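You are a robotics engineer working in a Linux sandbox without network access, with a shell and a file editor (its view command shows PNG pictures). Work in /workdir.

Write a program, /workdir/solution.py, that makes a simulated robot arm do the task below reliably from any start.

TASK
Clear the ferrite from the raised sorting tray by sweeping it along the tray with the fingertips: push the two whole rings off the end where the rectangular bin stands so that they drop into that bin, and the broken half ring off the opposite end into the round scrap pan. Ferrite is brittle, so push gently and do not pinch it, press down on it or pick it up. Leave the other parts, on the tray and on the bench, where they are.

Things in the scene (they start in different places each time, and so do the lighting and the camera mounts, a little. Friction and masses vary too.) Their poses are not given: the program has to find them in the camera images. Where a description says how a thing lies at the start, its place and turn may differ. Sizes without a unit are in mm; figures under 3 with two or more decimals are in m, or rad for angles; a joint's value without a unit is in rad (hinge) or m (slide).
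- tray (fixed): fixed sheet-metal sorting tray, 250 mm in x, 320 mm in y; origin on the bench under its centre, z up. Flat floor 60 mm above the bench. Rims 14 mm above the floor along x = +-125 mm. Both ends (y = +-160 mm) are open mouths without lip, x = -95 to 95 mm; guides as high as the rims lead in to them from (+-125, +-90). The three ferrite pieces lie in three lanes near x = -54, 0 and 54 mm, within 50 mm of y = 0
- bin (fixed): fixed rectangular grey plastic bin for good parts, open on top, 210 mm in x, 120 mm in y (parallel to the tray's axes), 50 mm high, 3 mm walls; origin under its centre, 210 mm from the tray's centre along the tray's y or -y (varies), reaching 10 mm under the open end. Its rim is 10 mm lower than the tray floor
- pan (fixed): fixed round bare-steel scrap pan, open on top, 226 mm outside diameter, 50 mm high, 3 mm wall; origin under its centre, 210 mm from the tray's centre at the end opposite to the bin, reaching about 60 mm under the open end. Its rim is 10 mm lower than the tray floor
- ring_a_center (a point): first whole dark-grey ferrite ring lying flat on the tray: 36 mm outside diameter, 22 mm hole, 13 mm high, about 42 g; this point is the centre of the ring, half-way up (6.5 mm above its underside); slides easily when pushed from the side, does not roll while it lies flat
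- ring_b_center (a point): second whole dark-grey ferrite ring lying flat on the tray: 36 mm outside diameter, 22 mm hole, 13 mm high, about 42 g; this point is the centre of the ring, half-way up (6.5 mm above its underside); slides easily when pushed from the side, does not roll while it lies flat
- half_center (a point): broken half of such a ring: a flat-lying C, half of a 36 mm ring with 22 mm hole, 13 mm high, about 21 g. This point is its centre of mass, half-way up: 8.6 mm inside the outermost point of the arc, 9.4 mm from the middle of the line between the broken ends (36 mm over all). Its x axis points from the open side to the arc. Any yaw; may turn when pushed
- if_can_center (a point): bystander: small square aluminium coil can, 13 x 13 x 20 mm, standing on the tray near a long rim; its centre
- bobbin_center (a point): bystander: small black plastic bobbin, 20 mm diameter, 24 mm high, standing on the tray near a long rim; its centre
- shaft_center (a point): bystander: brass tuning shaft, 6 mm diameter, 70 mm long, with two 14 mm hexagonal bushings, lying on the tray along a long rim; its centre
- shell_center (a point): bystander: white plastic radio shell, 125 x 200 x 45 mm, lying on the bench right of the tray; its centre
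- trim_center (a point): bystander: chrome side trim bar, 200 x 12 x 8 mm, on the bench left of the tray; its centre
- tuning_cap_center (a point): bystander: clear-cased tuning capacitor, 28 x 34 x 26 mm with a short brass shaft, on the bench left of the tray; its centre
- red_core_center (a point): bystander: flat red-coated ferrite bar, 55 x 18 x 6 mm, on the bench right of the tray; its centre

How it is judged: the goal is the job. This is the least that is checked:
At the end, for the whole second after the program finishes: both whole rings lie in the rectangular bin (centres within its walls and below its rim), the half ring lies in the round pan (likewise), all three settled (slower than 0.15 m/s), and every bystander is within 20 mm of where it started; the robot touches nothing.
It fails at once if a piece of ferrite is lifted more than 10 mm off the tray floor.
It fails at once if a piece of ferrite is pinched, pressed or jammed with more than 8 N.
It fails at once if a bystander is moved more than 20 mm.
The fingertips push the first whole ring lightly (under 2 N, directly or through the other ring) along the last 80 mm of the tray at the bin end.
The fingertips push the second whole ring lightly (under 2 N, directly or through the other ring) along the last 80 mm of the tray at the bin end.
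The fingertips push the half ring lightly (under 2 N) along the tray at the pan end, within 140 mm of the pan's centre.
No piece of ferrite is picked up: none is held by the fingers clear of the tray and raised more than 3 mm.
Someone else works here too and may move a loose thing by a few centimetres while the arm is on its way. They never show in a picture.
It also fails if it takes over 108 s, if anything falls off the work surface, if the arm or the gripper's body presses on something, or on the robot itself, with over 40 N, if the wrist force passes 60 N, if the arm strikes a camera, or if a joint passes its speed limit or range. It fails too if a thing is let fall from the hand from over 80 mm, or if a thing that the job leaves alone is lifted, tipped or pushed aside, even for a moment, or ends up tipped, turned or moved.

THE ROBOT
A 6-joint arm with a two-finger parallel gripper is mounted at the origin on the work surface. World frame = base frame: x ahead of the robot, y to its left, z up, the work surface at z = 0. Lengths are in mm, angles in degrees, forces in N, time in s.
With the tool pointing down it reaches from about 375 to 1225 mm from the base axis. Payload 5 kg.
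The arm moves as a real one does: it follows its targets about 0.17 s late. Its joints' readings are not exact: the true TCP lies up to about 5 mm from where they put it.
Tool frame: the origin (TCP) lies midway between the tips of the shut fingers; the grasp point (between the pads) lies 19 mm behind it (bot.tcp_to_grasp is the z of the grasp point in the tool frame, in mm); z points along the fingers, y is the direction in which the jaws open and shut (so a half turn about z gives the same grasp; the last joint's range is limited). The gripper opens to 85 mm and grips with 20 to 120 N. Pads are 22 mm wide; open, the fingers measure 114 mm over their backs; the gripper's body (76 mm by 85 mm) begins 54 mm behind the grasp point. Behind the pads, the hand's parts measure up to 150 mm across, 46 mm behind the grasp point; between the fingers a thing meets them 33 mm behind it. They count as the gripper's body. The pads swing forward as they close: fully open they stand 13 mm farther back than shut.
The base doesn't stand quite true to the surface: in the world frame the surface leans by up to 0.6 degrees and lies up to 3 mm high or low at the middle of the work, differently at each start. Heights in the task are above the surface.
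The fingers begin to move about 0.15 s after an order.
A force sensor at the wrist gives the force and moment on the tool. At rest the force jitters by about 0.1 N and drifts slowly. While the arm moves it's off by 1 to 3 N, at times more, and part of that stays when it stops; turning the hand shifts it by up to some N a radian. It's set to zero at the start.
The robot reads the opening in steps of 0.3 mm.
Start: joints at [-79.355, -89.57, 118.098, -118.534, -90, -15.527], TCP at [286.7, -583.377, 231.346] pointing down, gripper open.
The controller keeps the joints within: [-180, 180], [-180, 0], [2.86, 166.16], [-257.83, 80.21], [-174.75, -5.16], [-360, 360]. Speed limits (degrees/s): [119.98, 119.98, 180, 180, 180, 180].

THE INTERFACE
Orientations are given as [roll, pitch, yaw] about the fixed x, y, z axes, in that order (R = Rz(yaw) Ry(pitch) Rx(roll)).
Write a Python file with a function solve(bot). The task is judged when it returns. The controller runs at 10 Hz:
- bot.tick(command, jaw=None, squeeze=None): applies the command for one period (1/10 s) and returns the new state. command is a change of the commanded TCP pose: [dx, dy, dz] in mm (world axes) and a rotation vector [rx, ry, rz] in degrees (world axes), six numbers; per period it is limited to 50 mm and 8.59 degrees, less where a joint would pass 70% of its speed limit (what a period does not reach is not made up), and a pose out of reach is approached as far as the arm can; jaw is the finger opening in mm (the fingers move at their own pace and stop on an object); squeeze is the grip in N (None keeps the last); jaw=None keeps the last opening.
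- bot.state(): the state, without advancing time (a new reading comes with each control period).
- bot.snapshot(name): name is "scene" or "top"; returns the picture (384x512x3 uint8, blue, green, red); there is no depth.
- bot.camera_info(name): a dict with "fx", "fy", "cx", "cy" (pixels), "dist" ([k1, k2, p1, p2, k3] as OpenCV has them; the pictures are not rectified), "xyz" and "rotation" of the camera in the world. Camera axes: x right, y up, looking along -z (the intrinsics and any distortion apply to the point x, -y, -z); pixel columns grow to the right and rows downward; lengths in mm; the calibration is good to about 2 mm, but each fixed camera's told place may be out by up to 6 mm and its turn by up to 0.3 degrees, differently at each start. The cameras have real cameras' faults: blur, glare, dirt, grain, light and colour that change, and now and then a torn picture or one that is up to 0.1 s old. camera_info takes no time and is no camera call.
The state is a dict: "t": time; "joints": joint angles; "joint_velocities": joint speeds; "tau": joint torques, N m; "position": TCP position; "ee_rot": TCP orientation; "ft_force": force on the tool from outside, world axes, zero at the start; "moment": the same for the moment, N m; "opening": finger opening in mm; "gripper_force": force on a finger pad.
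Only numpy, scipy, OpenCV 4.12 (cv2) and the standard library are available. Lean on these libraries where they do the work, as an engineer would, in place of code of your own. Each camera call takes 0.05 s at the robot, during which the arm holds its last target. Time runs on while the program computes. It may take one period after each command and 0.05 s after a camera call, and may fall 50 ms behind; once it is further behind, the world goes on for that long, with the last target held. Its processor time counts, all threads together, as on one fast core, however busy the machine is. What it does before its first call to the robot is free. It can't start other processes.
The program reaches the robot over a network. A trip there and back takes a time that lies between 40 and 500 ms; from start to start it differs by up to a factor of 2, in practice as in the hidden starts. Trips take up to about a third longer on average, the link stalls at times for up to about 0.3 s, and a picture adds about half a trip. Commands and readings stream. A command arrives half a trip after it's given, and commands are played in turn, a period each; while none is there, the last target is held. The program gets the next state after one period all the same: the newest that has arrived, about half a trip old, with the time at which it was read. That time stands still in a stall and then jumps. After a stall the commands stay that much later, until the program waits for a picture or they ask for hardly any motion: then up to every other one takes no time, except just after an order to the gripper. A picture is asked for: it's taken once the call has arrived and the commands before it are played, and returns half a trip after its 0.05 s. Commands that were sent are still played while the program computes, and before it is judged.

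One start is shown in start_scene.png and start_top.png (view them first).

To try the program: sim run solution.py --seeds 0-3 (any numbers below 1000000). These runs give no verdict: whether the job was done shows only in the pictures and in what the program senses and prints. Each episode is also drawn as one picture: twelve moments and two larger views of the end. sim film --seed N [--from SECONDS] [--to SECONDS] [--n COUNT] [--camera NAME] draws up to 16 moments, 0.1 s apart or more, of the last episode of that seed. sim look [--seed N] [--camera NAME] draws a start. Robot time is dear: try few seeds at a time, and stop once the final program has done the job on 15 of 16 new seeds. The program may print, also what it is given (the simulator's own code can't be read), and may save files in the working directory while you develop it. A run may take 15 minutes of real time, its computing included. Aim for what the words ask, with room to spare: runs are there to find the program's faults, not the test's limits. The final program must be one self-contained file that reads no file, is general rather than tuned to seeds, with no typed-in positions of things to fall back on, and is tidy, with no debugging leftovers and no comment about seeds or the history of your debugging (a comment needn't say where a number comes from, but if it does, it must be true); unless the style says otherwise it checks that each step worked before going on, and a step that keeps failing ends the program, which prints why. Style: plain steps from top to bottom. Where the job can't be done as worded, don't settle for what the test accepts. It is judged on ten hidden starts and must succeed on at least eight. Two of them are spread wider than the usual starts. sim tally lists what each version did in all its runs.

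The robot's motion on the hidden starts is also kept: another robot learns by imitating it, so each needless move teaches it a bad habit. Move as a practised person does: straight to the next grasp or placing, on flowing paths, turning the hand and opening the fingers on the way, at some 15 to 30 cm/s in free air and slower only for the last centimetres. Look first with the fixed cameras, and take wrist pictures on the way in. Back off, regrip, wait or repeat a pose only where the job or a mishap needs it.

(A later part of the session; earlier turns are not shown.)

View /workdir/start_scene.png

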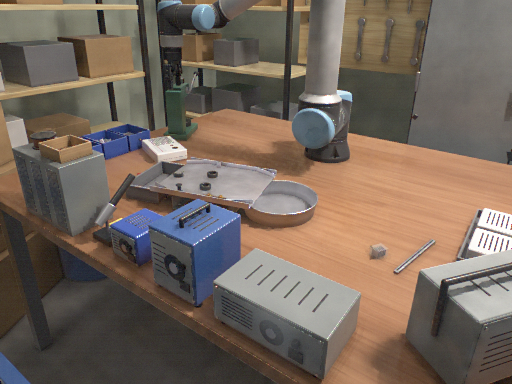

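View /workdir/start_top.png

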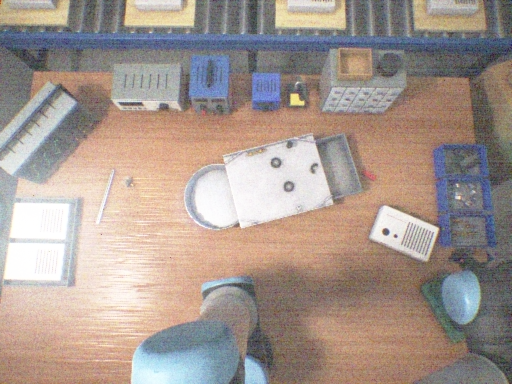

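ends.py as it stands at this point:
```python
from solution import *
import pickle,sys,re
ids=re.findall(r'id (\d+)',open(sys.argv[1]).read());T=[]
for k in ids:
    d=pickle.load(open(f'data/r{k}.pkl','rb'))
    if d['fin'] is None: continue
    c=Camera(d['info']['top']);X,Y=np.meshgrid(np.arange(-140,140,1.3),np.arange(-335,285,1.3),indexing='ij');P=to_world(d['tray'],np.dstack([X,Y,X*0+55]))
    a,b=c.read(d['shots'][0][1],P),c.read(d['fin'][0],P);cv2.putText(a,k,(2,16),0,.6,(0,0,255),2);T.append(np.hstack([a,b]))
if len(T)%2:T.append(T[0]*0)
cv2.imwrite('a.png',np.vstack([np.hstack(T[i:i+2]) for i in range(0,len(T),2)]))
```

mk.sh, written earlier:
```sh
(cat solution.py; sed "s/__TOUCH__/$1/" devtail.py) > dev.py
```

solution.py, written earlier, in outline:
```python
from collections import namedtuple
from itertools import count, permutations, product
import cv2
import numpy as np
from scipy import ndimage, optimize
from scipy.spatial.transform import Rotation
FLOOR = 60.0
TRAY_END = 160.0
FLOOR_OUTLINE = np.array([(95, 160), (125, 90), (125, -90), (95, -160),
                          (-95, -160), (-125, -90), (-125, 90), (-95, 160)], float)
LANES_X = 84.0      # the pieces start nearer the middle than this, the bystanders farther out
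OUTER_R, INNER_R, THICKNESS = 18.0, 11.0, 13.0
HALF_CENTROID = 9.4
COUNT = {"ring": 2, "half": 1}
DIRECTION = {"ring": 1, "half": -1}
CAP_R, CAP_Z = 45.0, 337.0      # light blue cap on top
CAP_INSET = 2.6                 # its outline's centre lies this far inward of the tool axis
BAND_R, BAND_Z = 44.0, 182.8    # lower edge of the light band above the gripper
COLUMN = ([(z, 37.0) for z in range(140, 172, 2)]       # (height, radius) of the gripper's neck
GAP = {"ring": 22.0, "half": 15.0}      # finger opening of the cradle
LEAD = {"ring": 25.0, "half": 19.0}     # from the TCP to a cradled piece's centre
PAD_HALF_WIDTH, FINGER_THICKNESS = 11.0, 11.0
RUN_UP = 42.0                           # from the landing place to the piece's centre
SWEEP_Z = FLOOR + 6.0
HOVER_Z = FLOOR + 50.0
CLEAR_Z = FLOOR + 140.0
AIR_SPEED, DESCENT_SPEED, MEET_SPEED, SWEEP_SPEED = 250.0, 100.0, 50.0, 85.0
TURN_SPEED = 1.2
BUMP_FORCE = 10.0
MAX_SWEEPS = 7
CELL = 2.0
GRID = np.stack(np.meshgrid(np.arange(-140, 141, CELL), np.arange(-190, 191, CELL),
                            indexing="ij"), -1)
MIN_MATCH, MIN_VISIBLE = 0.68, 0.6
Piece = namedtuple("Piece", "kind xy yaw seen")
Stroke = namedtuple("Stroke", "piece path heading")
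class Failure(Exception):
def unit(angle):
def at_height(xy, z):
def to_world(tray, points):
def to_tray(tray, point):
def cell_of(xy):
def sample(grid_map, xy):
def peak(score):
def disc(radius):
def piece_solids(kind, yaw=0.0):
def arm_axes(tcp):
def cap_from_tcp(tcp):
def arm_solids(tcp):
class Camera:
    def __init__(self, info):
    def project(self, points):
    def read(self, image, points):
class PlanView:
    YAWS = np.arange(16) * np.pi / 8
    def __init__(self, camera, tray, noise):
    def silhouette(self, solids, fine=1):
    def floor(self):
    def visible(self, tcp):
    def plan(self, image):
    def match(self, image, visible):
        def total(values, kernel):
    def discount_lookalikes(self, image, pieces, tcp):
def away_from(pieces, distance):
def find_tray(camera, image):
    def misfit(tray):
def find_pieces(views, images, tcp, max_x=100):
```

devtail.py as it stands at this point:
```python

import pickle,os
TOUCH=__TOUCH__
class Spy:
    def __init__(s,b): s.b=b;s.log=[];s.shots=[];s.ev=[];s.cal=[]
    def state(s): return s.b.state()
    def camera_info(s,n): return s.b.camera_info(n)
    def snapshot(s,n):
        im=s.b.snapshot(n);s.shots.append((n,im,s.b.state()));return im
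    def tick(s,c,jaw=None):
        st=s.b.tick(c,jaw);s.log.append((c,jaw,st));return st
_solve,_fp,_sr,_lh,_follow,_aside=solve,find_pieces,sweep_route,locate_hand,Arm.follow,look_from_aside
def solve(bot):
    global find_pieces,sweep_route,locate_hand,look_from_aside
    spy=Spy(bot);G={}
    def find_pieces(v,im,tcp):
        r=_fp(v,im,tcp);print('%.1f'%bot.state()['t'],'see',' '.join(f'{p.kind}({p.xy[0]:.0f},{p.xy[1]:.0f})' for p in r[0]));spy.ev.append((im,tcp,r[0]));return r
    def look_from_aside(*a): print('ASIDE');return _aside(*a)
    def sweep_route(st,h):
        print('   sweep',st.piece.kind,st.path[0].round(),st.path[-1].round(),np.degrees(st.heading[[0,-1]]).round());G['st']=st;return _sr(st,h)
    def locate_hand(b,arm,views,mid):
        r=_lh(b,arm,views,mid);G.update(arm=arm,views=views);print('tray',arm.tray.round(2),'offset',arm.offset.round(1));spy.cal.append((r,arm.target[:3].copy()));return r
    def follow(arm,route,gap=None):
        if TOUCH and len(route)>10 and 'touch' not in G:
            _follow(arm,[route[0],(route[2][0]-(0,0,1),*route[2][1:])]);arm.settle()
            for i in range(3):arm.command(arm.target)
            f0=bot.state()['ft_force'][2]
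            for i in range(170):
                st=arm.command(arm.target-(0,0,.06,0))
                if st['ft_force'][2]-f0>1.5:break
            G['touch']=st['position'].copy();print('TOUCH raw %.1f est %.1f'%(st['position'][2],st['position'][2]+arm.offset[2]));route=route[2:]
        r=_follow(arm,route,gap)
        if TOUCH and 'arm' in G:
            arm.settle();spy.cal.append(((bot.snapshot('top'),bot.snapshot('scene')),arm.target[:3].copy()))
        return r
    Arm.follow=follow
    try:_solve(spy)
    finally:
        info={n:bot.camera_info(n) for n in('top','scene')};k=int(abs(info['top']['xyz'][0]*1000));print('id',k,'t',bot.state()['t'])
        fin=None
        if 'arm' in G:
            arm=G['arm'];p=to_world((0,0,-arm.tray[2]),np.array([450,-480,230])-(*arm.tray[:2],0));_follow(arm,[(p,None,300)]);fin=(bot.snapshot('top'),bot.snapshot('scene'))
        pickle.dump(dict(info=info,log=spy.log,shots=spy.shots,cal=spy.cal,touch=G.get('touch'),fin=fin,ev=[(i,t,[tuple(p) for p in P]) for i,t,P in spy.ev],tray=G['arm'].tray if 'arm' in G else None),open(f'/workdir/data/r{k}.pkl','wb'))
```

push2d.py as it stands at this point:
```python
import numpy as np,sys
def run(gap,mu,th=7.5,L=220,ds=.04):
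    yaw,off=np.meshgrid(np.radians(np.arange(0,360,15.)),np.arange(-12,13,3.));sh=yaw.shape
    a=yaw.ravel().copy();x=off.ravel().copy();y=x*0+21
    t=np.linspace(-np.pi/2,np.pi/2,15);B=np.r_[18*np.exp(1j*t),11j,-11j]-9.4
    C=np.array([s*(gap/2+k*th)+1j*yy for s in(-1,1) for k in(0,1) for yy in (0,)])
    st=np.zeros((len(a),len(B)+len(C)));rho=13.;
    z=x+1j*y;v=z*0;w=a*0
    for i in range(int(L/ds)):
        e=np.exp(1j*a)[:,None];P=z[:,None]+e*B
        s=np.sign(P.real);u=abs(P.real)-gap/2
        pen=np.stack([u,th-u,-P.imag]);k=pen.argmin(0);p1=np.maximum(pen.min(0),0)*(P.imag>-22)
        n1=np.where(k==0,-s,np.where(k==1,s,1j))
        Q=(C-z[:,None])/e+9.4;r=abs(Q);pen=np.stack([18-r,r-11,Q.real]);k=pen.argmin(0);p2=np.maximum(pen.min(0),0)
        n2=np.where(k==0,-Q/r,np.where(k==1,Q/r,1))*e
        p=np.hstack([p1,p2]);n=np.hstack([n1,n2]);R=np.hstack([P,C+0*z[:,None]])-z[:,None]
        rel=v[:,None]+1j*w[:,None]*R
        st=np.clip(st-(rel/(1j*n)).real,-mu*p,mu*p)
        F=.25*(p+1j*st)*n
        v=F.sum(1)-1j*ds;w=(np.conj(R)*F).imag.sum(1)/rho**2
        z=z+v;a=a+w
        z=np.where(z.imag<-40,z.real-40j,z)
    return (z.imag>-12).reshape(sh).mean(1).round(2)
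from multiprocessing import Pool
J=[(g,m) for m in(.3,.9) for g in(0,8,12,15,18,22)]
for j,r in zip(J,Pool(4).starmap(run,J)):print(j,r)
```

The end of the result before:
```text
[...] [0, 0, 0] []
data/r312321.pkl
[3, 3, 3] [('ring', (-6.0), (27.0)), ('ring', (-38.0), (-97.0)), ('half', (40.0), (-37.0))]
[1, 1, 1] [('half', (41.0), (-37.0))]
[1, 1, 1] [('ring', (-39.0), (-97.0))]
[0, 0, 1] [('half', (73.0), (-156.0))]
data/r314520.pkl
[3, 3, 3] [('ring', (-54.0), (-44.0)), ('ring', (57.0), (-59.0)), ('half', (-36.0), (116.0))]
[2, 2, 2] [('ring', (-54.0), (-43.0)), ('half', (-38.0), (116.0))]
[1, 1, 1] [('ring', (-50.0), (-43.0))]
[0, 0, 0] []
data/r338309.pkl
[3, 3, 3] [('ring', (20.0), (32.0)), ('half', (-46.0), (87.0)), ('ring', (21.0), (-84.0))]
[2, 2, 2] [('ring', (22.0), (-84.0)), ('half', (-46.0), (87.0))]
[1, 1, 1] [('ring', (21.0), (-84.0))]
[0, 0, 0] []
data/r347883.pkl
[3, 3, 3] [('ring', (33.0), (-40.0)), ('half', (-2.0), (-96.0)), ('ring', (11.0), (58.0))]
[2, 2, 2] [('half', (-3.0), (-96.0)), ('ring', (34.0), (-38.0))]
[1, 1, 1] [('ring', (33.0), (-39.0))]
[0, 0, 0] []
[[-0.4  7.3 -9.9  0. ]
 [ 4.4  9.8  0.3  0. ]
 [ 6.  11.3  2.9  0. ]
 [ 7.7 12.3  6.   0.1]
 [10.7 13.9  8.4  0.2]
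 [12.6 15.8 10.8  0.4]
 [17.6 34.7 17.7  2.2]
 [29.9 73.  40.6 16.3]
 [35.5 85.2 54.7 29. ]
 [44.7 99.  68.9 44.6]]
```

```bash
cd /workdir; sed -i 's/def find_pieces(v,im,tcp):/def find_pieces(v,im,tcp,*a):/; s/_fp(v,im,tcp)/_fp(v,im,tcp,*a)/' devtail.py; sh mk.sh False; (for s in 102 107 109 116 127 129; do sim run dev.py --seeds $s; done) | tee out2.txt; python3 ends.py out2.txt
```

View /workdir/a.png

```text
seed 102: ran (30.38 s, 1.18 s of it while the program computed)
  peaks (forces smoothed over 0.04 s; joint_speed as a share of its limit): {'wrist_N': 1.28, 'joint_speed': 0.39}
  printed:
    1.0 see ring(-16,-122) ring(34,-18) half(26,52)
    tray [615.16 -83.57   3.02] offset [6.1 0.6 2.5]
    6.6 see ring(-14,-120) ring(35,-17) half(23,49)
       sweep ring [ -16. -122.] [-50. 165.] [90. 99.]
    14.1 see ring(35,-18) half(23,49)
       sweep half [26. 52.] [ -60. -165.] [-135.  -94.]
    20.8 see ring(35,-17)
       sweep ring [ 34. -18.] [ 30. 165.] [90. 92.]
    26.7 see 
    The tray is clear.
    id 311544 t 26.6583
seed 102 drawn, picture: /workdir/pics/film_48_102.png
1 run
seed 107: ran (40.19 s, 1.89 s of it while the program computed)
  peaks (forces smoothed over 0.04 s; joint_speed as a share of its limit): {'wrist_N': 20.95, 'joint_speed': 0.43}
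  printed:
    1.2 see ring(57,79) half(-68,79) ring(-53,1)
    tray [ 5.2438e+02 -6.5190e+01 -1.8000e-01] offset [ 0.2 -8.  -0. ]
    6.0 see ring(57,80) half(-68,78) ring(-56,-1)
       sweep ring [-53.   1.] [ 40. 165.] [75. 56.]
    12.2 see ring(59,81) half(-68,77)
       sweep ring [57. 79.] [ 60. 165.] [90. 87.]
    17.0 see half(-68,78)
       sweep half [-68.  79.] [ -60. -165.] [-90. -86.]
    23.6 see half(-89,-72)
       sweep half [-89. -72.] [ -60. -165.] [-90. -58.]
    The fingertips touched the tray; going on 2.5 mm higher.
    27.3 see half(-96,-72)
    ASIDE
    30.3 see half(-90,-72)
       sweep half [-90. -72.] [ -60. -165.] [-90. -57.]
    36.4 see 
    The tray is clear.
    id 309424 t 36.4083
seed 107 drawn, picture: /workdir/pics/film_49_107.png
1 run
seed 109: ran (31.44 s, 1.35 s of it while the program computed)
  peaks (forces smoothed over 0.04 s; joint_speed as a share of its limit): {'wrist_N': 1.29, 'joint_speed': 0.23}
  printed:
    1.4 see ring(-61,97) half(-14,-95) ring(35,37)
    tray [609.3  -41.05   3.31] offset [  0.5 -10.4  -1.5]
    6.9 see half(-16,-97) ring(-60,98)
    ASIDE
    10.1 see ring(-60,98) half(-14,-96) ring(35,37)
       sweep ring [-60.  98.] [-60. 165.] [90. 90.]
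    16.5 see half(-17,-98) ring(38,37)
       sweep half [-14. -96.] [ -10. -165.] [-90. -85.]
    21.6 see ring(38,38)
       sweep ring [35. 37.] [ 40. 165.] [90. 87.]
    27.1 see 
    The tray is clear.
    id 312474 t 27.1083
seed 109 drawn, picture: /workdir/pics/film_50_109.png
1 run
seed 116: ran (29.27 s, 1.1 s of it while the program computed)
  peaks (forces smoothed over 0.04 s; joint_speed as a share of its limit): {'wrist_N': 1.27, 'joint_speed': 0.32}
  printed:
    1.1 see half(-60,118) ring(3,116) ring(-15,24)
    tray [468.06 124.97   3.41] offset [-1.1  2.2 -1.2]
    6.5 see ring(-14,24) ring(2,116) half(-58,121)
       sweep ring [  3. 116.] [  0. 165.] [90. 94.]
    11.1 see half(-61,118) ring(-16,24)
       sweep ring [-15.  24.] [  0. 165.] [82. 86.]
    16.3 see half(-61,120)
       sweep half [-60. 118.] [ -60. -165.] [-90. -90.]
    23.4 see 
    The tray is clear.
    id 337362 t 23.4
seed 116 drawn, picture: /workdir/pics/film_51_116.png
1 run
seed 127: ran (31.32 s, 1.17 s of it while the program computed)
  peaks (forces smoothed over 0.04 s; joint_speed as a share of its limit): {'wrist_N': 1.28, 'joint_speed': 0.43}
  printed:
    1.2 see ring(-39,20) half(-31,90) ring(35,-43)
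    tray [5.1138e+02 5.3390e+01 2.4000e-01] offset [2.  0.4 2.7]
    6.3 see ring(-40,20) half(-32,91) ring(35,-45)
       sweep ring [ 35. -43.] [ 30. 165.] [90. 92.]
    12.8 see ring(-40,20) half(-29,91)
       sweep half [-31.  90.] [  60. -165.] [-45. -90.]
    20.2 see ring(-40,20)
       sweep ring [-39.  20.] [-40. 165.] [90. 90.]
    25.6 see 
    The tray is clear.
    id 315367 t 25.6333
seed 127 drawn, picture: /workdir/pics/film_52_127.png
1 run
seed 129: ran (27.31 s, 1.22 s of it while the program computed)
  peaks (forces smoothed over 0.04 s; joint_speed as a share of its limit): {'wrist_N': 1.32, 'joint_speed': 0.22}
  printed:
    1.0 see half(-49,-83) ring(-18,8) ring(17,-112)
    tray [628.03  -6.18   3.19] offset [-1.3  0.4 -1.9]
    6.3 see half(-48,-82) ring(16,-113) ring(-18,8)
       sweep ring [-18.   8.] [-20. 165.] [90. 91.]
    12.1 see half(-50,-84) ring(15,-113)
       sweep half [-49. -83.] [ -50. -165.] [-90. -91.]
    16.4 see ring(16,-113)
       sweep ring [  17. -112.] [ 20. 165.] [90. 89.]
    23.3 see 
    The tray is clear.
    id 328942 t 23.2833
seed 129 drawn, picture: /workdir/pics/film_53_129.png
1 run
```

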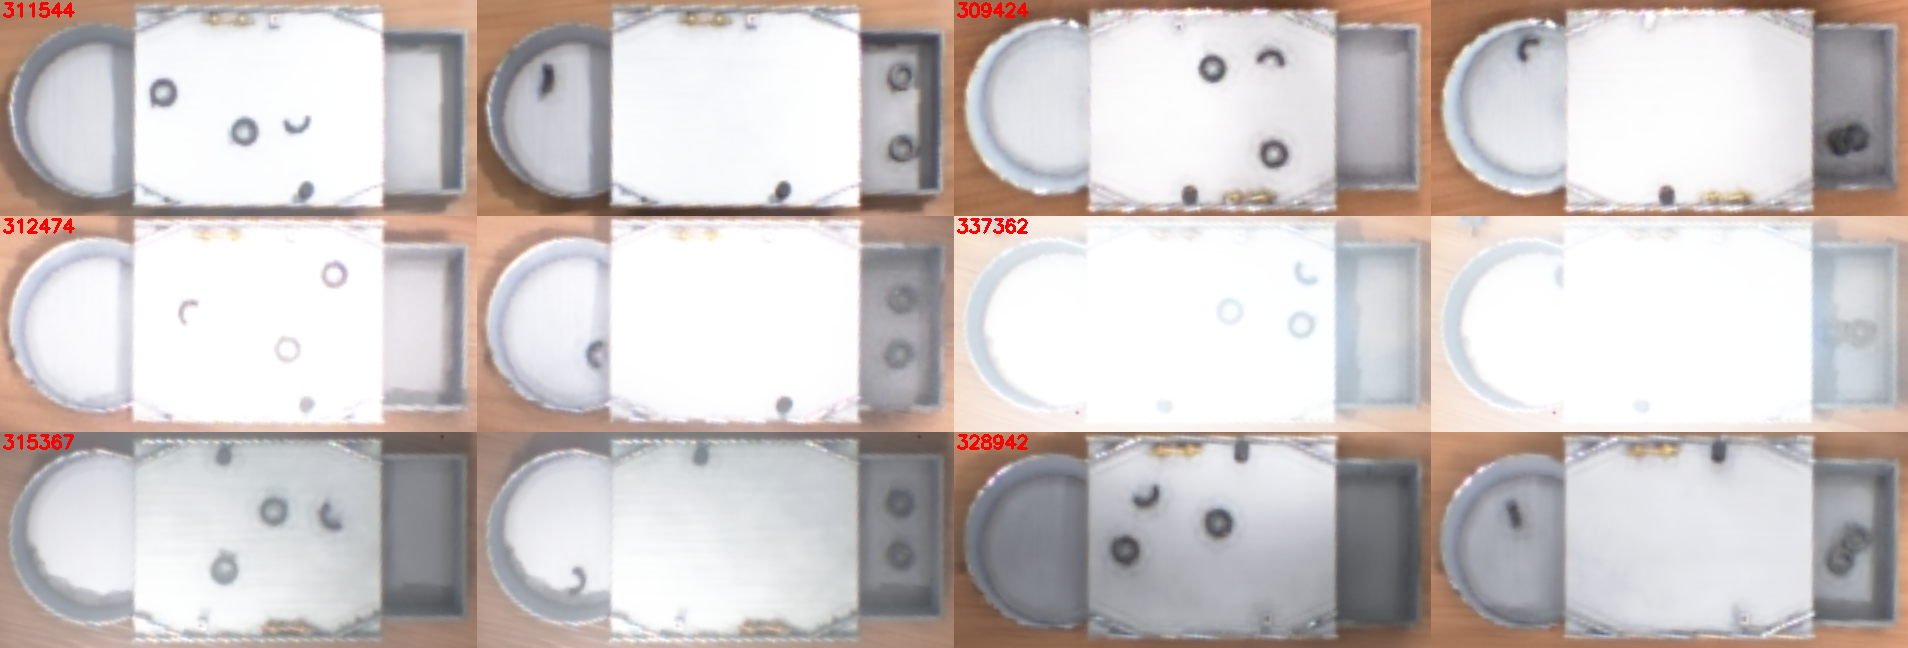

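```bash
cd /workdir; sim film --seed 107 --from 18 --to 21.5 --n 12; sed -i '/^from multiprocessing/,$d; s/th=7.5/th=8/; s/np.arange(0,360,15.)/np.arange(-90,91,7.5)/; s/np.arange(-12,13,3.)/np.arange(-16,17,2.)/; s/return (z.imag>-12).*/return (z.imag>-12).reshape(sh)/; s/L=220/L=300/' push2d.py
cat >> push2d.py <<'E'
if __name__=='__main__':
  from multiprocessing import Pool
  G=(13,15,16.5,18,20);M=(.3,.5,.7,1.)
  R=np.array(Pool(4).starmap(run,[(g,m) for g in G for m in M])).reshape(len(G),len(M),17,25).sum(1)
  print('yaw of arc (90=ahead, 0=+x) | gaps',G,'offset of COM -16..16')
  for j in range(25):print('%6.1f'%(-90+7.5*j),'  |  '.join(''.join('0123#'[v] for v in R[g,:,j]) for g in range(len(G))))
E
python3 push2d.py
```

```text
picture: /workdir/pics/part_0_107.png
yaw of arc (90=ahead, 0=+x) | gaps (13, 15, 16.5, 18, 20) offset of COM -16..16
 -90.0 0###############0  |  0###############0  |  #################  |  #################  |  #################
 -82.5 0###############0  |  0###############0  |  ################0  |  #################  |  #################
 -75.0 0##############00  |  0##############00  |  ################0  |  ################0  |  #################
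 -67.5 0#############000  |  0##############00  |  ###############00  |  ################0  |  ################0
 -60.0 0#############000  |  0#############000  |  ###############00  |  ###############00  |  ################0
 -52.5 0############0000  |  0#############000  |  3#############000  |  ##############000  |  ###############00
 -45.0 03##########10000  |  0############0000  |  3############1000  |  ##############000  |  ##############000
 -37.5 03##########10000  |  0###########10000  |  3############1000  |  #############1000  |  #############3000
 -30.0 03#########110000  |  03##########10000  |  3############0000  |  3############1000  |  ############02000
 -22.5 03########1100000  |  0##########100000  |  3############0000  |  ############20000  |  ###########022000
 -15.0 02#######11000000  |  03########1020000  |  2############0000  |  3##########220000  |  ##########0212000
  -7.5 03######110#10000  |  03#######10#10000  |  33###########1000  |  3#########2220000  |  3########00122000
   0.0 023####110##10000  |  03######1###21000  |  23###########1000  |  3########01230000  |  3#######000222000
   7.5 033###110###10000  |  03####11####11000  |  33###########1000  |  33#####2112330000  |  3######2002222000
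  15.0 023##11#####10000  |  03###11#####21000  |  23####2######1000  |  33####22223330000  |  3#####22202233000
  22.5 02#111######10000  |  03##11######20000  |  2############1000  |  3#####22223330000  |  ######22222333000
  30.0 00000############  |  0000#############  |  0000#############  |  0003###222333####  |  000###2222333####
  37.5 000##############  |  000##############  |  000##############  |  00#####2233######  |  00#####2233######
  45.0 00###############  |  00###############  |  0################  |  0######223#######  |  #######223#######
  52.5 0################  |  3################  |  3################  |  #################  |  #######23########
  60.0 33###############  |  3################  |  3################  |  #################  |  #######2#########
  67.5 33###############  |  3################  |  3################  |  #################  |  #################
  75.0 3################  |  3################  |  #################  |  #################  |  #################
  82.5 #################  |  #################  |  #################  |  #################  |  #################
  90.0 #################  |  #################  |  #################  |  #################  |  #################
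```

View /workdir/pics/part_0_107.png

```bash
cd /workdir; cat > t11.py <<'E'
from solution import *
import pickle,sys
d=pickle.load(open('data/r309424.pkl','rb'));c=Camera(d['info']['top']);X,Y=np.meshgrid(np.arange(-140,0,.4),np.arange(-120,120,.4),indexing='ij');P=to_world(d['tray'],np.dstack([X,Y,X*0+66]))
cv2.imwrite('a.png',np.vstack([np.hstack([c.read(d['ev'][i][0][0],P) for i in k]) for k in((0,4),(6,7))]))
for e in d['ev']:print(e[2])
for cm,j,s in d['log']:
    if 17<s['t']<19.6 or 25<s['t']<27:print(round(s['t'],1),to_tray(d['tray'],s['position']+[.2,-8,0]).round(1),s['ft_force'].round(1),s['opening'],j)
E
python3 t11.py
```

View /workdir/a.png

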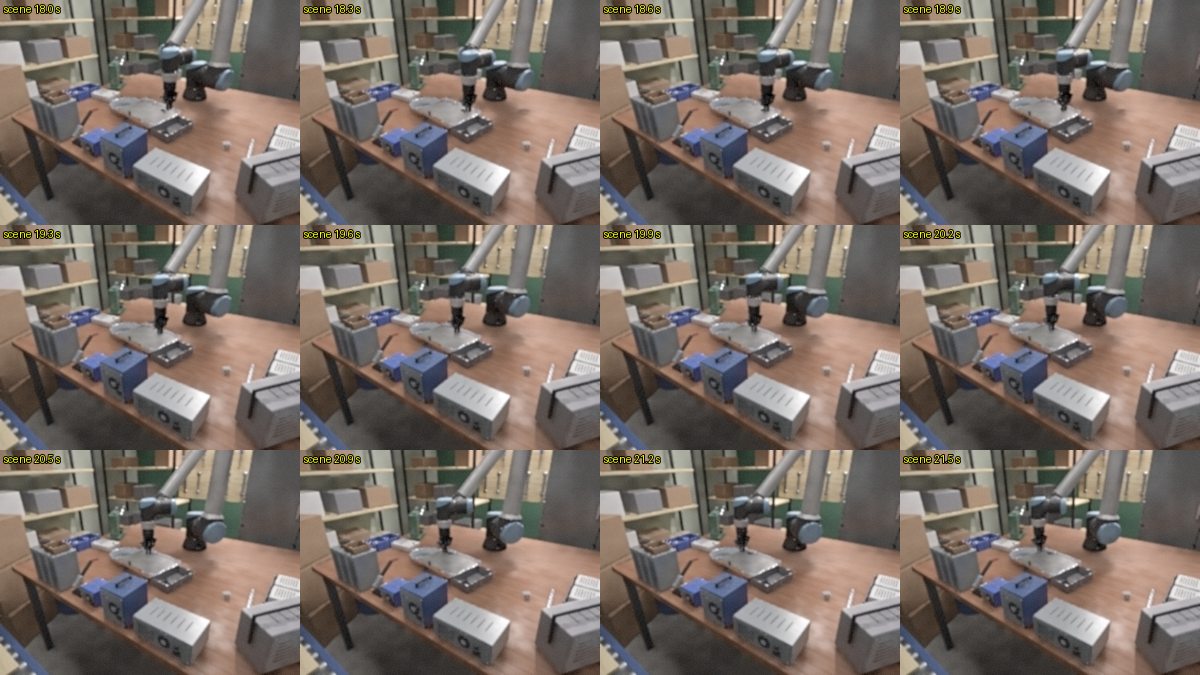

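```text
[('ring', array([56.9524132 , 79.38486415]), 0.0, True), ('half', array([-68.24872819,  78.53540659]), np.float64(2.748893571891069), True), ('ring', array([-53.2657088 ,   0.68111211]), 0.0, True)]
[('ring', array([56.92081863, 79.60139507]), 0.0, True), ('half', array([-67.66020203,  78.0798108 ]), np.float64(2.748893571891069), True), ('ring', array([-56.1728881 ,  -1.06133628]), 0.0, True)]
[('ring', array([58.84263223, 81.16106111]), 0.0, True), ('half', array([-67.66068214,  77.25526422]), np.float64(2.748893571891069), True)]
[('half', array([-67.78421046,  77.63033757]), np.float64(2.748893571891069), True)]
[('half', array([-88.98192555, -71.91169656]), np.float64(0.7853981633974483), True)]
[('half', array([-96.17178315, -72.36787006]), np.float64(1.5707963267948966), True)]
[('half', array([-90.        , -71.60203409]), np.float64(0.7853981633974483), True)]
[]
17.1 [-68.2 130.5 113. ] [-1.3 -0.4  0. ] 14.899000000000001 15.0
17.2 [-68.2 130.5 113. ] [-1.5 -0.6 -0.1] 14.899000000000001 15.0
17.3 [-68.2 130.5 113. ] [-1.3 -0.6  0.1] 14.899000000000001 15.0
17.4 [-68.2 130.5 113. ] [-1.3 -0.5  0.2] 14.899000000000001 15.0
17.5 [-68.2 130.4 112.9] [-1.2 -0.6  0.1] 14.899000000000001 15.0
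17.6 [-68.2 130.2 112.1] [-1.2 -0.7  0.4] 14.899000000000001 15.0
17.7 [-68.1 129.2 109.4] [-1.5 -0.6  0.5] 14.899000000000001 15.0
17.8 [-68.  127.4 103.5] [-1.1 -0.7  0.2] 14.899000000000001 15.0
17.9 [-68.  125.1  95.2] [-1.9 -0.7  0.2] 14.899000000000001 15.0
18.0 [-68.1 123.3  87.6] [-1.2 -0.6 -1.1] 14.899000000000001 15.0
18.1 [-68.2 121.3  78.1] [-1.2  0.1 -0.9] 14.899000000000001 15.0
18.2 [-68.3 119.5  72.2] [-1.3 -0.1 -0.9] 14.899000000000001 15.0
18.3 [-68.3 116.9  68.7] [-1.1  0.3 -0.5] 14.899000000000001 15.0
18.4 [-68.3 113.3  67. ] [-1.2 -0.1 -0.6] 14.899000000000001 15.0
18.5 [-68.3 109.   66.3] [-0.9  0.2 -0.4] 14.899000000000001 15.0
18.6 [-68.2 103.9  66.1] [-0.9  0.  -0.6] 14.899000000000001 15.0
18.7 [-68.2  98.   66.1] [-1.3  0.5  0. ] 14.899000000000001 15.0
18.8 [-68.2  91.2  66. ] [-1.   0.1 -0.3] 14.899000000000001 15.0
18.9 [-68.2  85.1  66. ] [-0.8  0.5  0.3] 14.899000000000001 15.0
19.0 [-68.2  75.8  66. ] [-1.7  0.2  0.2] 14.899000000000001 15.0
19.1 [-68.2  67.5  66. ] [-0.7 -0.3  0.1] 14.899000000000001 15.0
19.2 [-68.1  59.   66. ] [-0.4 -0.6 -0.7] 14.899000000000001 15.0
19.3 [-68.1  50.5  66. ] [-0.5 -0.7  0.4] 14.899000000000001 15.0
19.4 [-68.  42.  66.] [-0.3 -0.   0.1] 14.899000000000001 15.0
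19.5 [-67.9  33.5  66. ] [-0.6  0.3 -0.5] 14.899000000000001 15.0
19.6 [-67.8  25.   66. ] [-1.5 -0.6  1.1] 14.899000000000001 15.0
25.1 [-81.1 -69.  131.6] [-1.6  0.8 -0.3] 14.899000000000001 15.0
25.2 [-84.2 -48.7 120.6] [-1.6  0.9  0.6] 14.899000000000001 15.0
25.3 [-86.6 -35.2 109.1] [-1.2 -0.1 -0.8] 14.899000000000001 15.0
25.4 [-87.9 -29.8  98.3] [-1.6 -0.  -0.4] 14.899000000000001 15.0
25.5 [-88.5 -28.7  89. ] [-1.1 -0.1  0.1] 14.899000000000001 15.0
25.6 [-88.8 -29.3  79.6] [-0.7 -0.5 -0.1] 14.899000000000001 15.0
25.7 [-88.1 -30.9  73.8] [ 3.2  2.9 24.9] 14.899000000000001 15.0
25.8 [-88.6 -33.1  69.6] [-1.3  0.1 -0.4] 14.899000000000001 15.0
25.9 [-89.  -36.5  67.3] [-1.6 -0.1 -0.1] 14.899000000000001 15.0
26.0 [-89.  -40.1  66.5] [-1.5  0.1  0.3] 14.899000000000001 15.0
26.1 [-89.1 -45.7  66.3] [-1.1 -1.1 -1.2] 14.899000000000001 15.0
```

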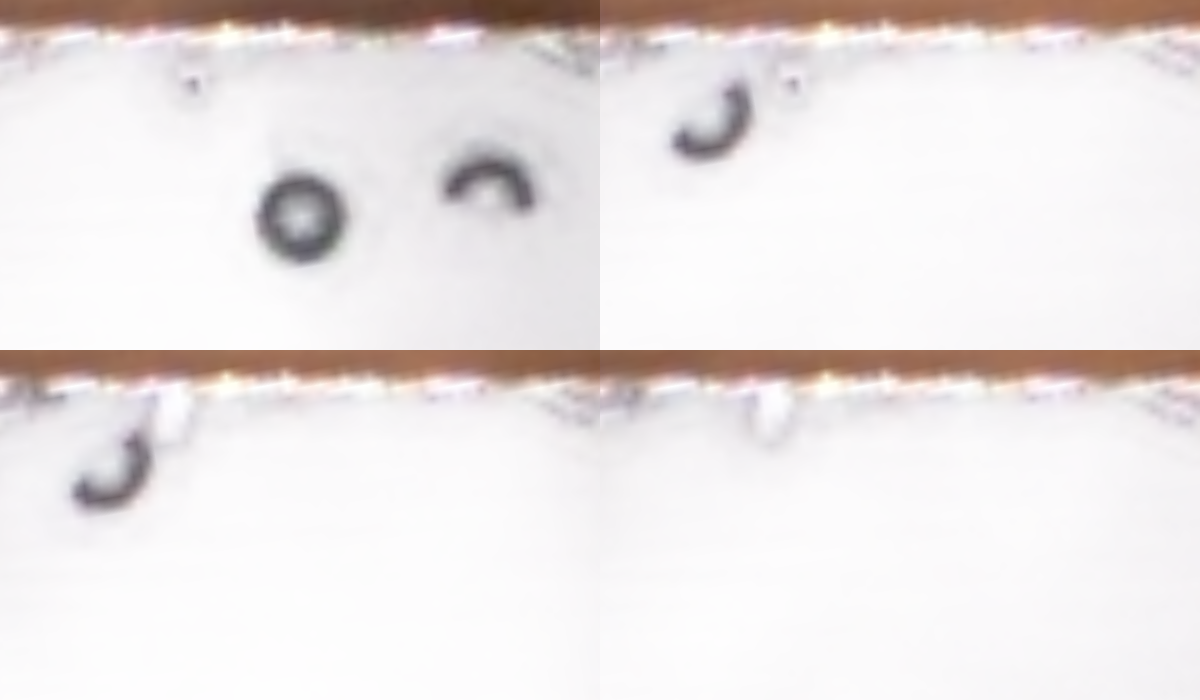

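```bash
cd /workdir; sed -i 's/G=(13,15,16.5,18,20)/G=(14,15,15.5,16,16.5,17)/; s/np.arange(-90,91,7.5)/np.arange(-40,51,3.75)/; s/-90+7.5\*j/-40+3.75*j/; s/np.arange(-16,17,2.)/np.arange(-14,11,1.5)/; s/offset of COM -16..16/offset -14..10 step 1.5/' push2d.py; python3 push2d.py
sed 's/return (z.imag>-12).reshape(sh)/return ((z.imag>-12)\&(z.imag<6)).reshape(sh)/' push2d.py > p2.py; echo deep; python3 p2.py
```

```text
yaw of arc (90=ahead, 0=+x) | gaps (14, 15, 15.5, 16, 16.5, 17) offset -14..10 step 1.5
 -40.0 ###############10  |  ###############10  |  ###############10  |  ################0  |  ################1  |  ################1
 -36.2 ##############110  |  ###############10  |  ###############10  |  ###############10  |  ###############11  |  ################1
 -32.5 3#############110  |  ##############110  |  ###############10  |  ###############11  |  ###############11  |  ################1
 -28.8 3############1100  |  ##############110  |  ##############110  |  ###############10  |  ###############10  |  ################0
 -25.0 #############1100  |  #############1100  |  ##############100  |  ##############110  |  ###############20  |  ################0
 -21.2 ############11000  |  #############1110  |  #############1100  |  #############1110  |  ###############10  |  ################0
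 -17.5 3###########11000  |  ############11#10  |  ############11#10  |  #############1#20  |  #############2#20  |  ###############30
 -13.8 3##########110#10  |  3##########110#10  |  ############11#20  |  ############1##20  |  ###############21  |  ################1
 -10.0 3#########110##10  |  3##########11##10  |  3##########11##10  |  3##########31##21  |  ############2##21  |  ################1
  -6.2 3########1110##10  |  3#########11###11  |  3#########11###11  |  3##########1###11  |  3##########2###11  |  ################1
  -2.5 33#######110##310  |  3########111###11  |  3#########1####11  |  3#########1####21  |  3##############21  |  3##############31
   1.2 33######111####10  |  3#######111####11  |  3########11####21  |  3########1#####21  |  3##############21  |  3###############1
   5.0 33#####111#####11  |  33######11#####11  |  3#######11#####11  |  3#######31#####11  |  3##############11  |  3###############1
   8.8 33####111######11  |  33#####11######11  |  3######11######11  |  3#######1######11  |  3#######2######21  |  3###############1
  12.5 33####111######11  |  33####11#######11  |  3#####11#######21  |  3######1#######21  |  3######2#######21  |  3###############1
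  16.2 33###111#######11  |  33###11########11  |  33####1########11  |  3#####1########11  |  3##############21  |  3###############1
  20.0 33##111########10  |  3###111########11  |  3####1#########11  |  3####1#########11  |  3##############21  |  3###############1
  23.8 3##111#########00  |  ####11#########10  |  ####11#########10  |  ###############20  |  ###############20  |  ################0
  27.5 ##############100  |  ###############00  |  ###############00  |  ###############00  |  ###############00  |  ###############10
  31.2 0000#############  |  0000#############  |  0000#############  |  0000#############  |  000##############  |  000##############
  35.0 000##############  |  000##############  |  000##############  |  000##############  |  00###############  |  00###############
  38.8 003##############  |  00###############  |  00###############  |  00###############  |  00###############  |  03###############
  42.5 00###############  |  0################  |  0################  |  0################  |  0################  |  0################
  46.2 0################  |  #################  |  #################  |  #################  |  #################  |  #################
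  50.0 #################  |  #################  |  #################  |  #################  |  #################  |  #################
deep
yaw of arc (90=ahead, 0=+x) | gaps (14, 15, 15.5, 16, 16.5, 17) offset -14..10 step 1.5
 -40.0 00000000000000000  |  00000000000000000  |  00000000000000000  |  00000000000000030  |  00000000000000000  |  00000000000000000
 -36.2 00000000000000000  |  00000000000000000  |  00000000000000000  |  00000000000000000  |  00000000000000000  |  00000000000000000
 -32.5 00000000000000000  |  00000000000000000  |  00000000000000000  |  00000000000000000  |  00000000000000000  |  00000000000000000
 -28.8 00000000000000000  |  00000000000000000  |  00000000000000000  |  00000000000000000  |  00000000000000000  |  00000000000000000
 -25.0 00000000000000000  |  00000000000000000  |  00000000000000000  |  00000000000000000  |  00000000000000000  |  00000000000000010
 -21.2 00000000000000000  |  00000000000000000  |  00000000000000000  |  00000000000000000  |  00000000000000#00  |  00000000000000#20
 -17.5 00000000000300000  |  00000000000000300  |  00000000000000#00  |  00000000000000#10  |  00000000000000#20  |  00000000000000#20
 -13.8 00000000000000000  |  00000000000000#00  |  00000000000000#10  |  0000000000000##20  |  0000000000000##20  |  0000000000000##20
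 -10.0 00000000000003100  |  0000000000000##00  |  0000000000000##10  |  0000000000020##20  |  0000000000000##20  |  000000000000###21
  -6.2 00000000000003100  |  000000000000###10  |  000000000000###10  |  000000000000###10  |  000000000000###11  |  000000000000###21
  -2.5 00000000000033100  |  000000000000###10  |  00000000030####10  |  00000000000####21  |  00000000000####21  |  00000000000####21
   1.2 00000000000#33100  |  00000000000####10  |  00000000000####21  |  0000000000#####21  |  0000000000#####21  |  0000000000#####21
   5.0 0000000000###3200  |  0000000000#####10  |  0000000000#####11  |  0000000020#####11  |  000000000######11  |  000000000######31
   8.8 000000000####3100  |  000000000######11  |  000000000######11  |  000000000######11  |  000000000######21  |  00000000#######21
  12.5 000003000#####100  |  00000000#######11  |  00000000#######21  |  00000000#######21  |  00000000#######21  |  00000000#######21
  16.2 00000000######100  |  0000000########11  |  0000030########11  |  0000000########11  |  0000000########21  |  0000000########21
  20.0 0000000#######300  |  0000000########11  |  000000#########11  |  000000#########11  |  000000#########21  |  000000#########31
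  23.8 000000########200  |  000300#########10  |  000000#########10  |  00003##########20  |  00000##########20  |  00000##########20
  27.5 00003#########100  |  00000##########00  |  00000##########00  |  0000###########00  |  0000###########00  |  0000###########10
  31.2 0000###########33  |  0000###########33  |  0000##########333  |  0000##########333  |  000############33  |  000############33
  35.0 000###########333  |  000###########332  |  000##########3332  |  000###########332  |  00############332  |  00############330
  38.8 003##########3330  |  00###########3320  |  00###########3320  |  00###########3320  |  00###########3320  |  03###########3320
  42.5 00##########33322  |  0###########33300  |  0###########33200  |  0###########33200  |  0###########33200  |  0###########33200
  46.2 0##########333222  |  ###########333102  |  ###########333002  |  ###########332002  |  ###########332002  |  ###########332002
  50.0 ##########3332022  |  ##########3332022  |  ##########3331022  |  ##########3330022  |  ##########3320002  |  ##########3320002
```

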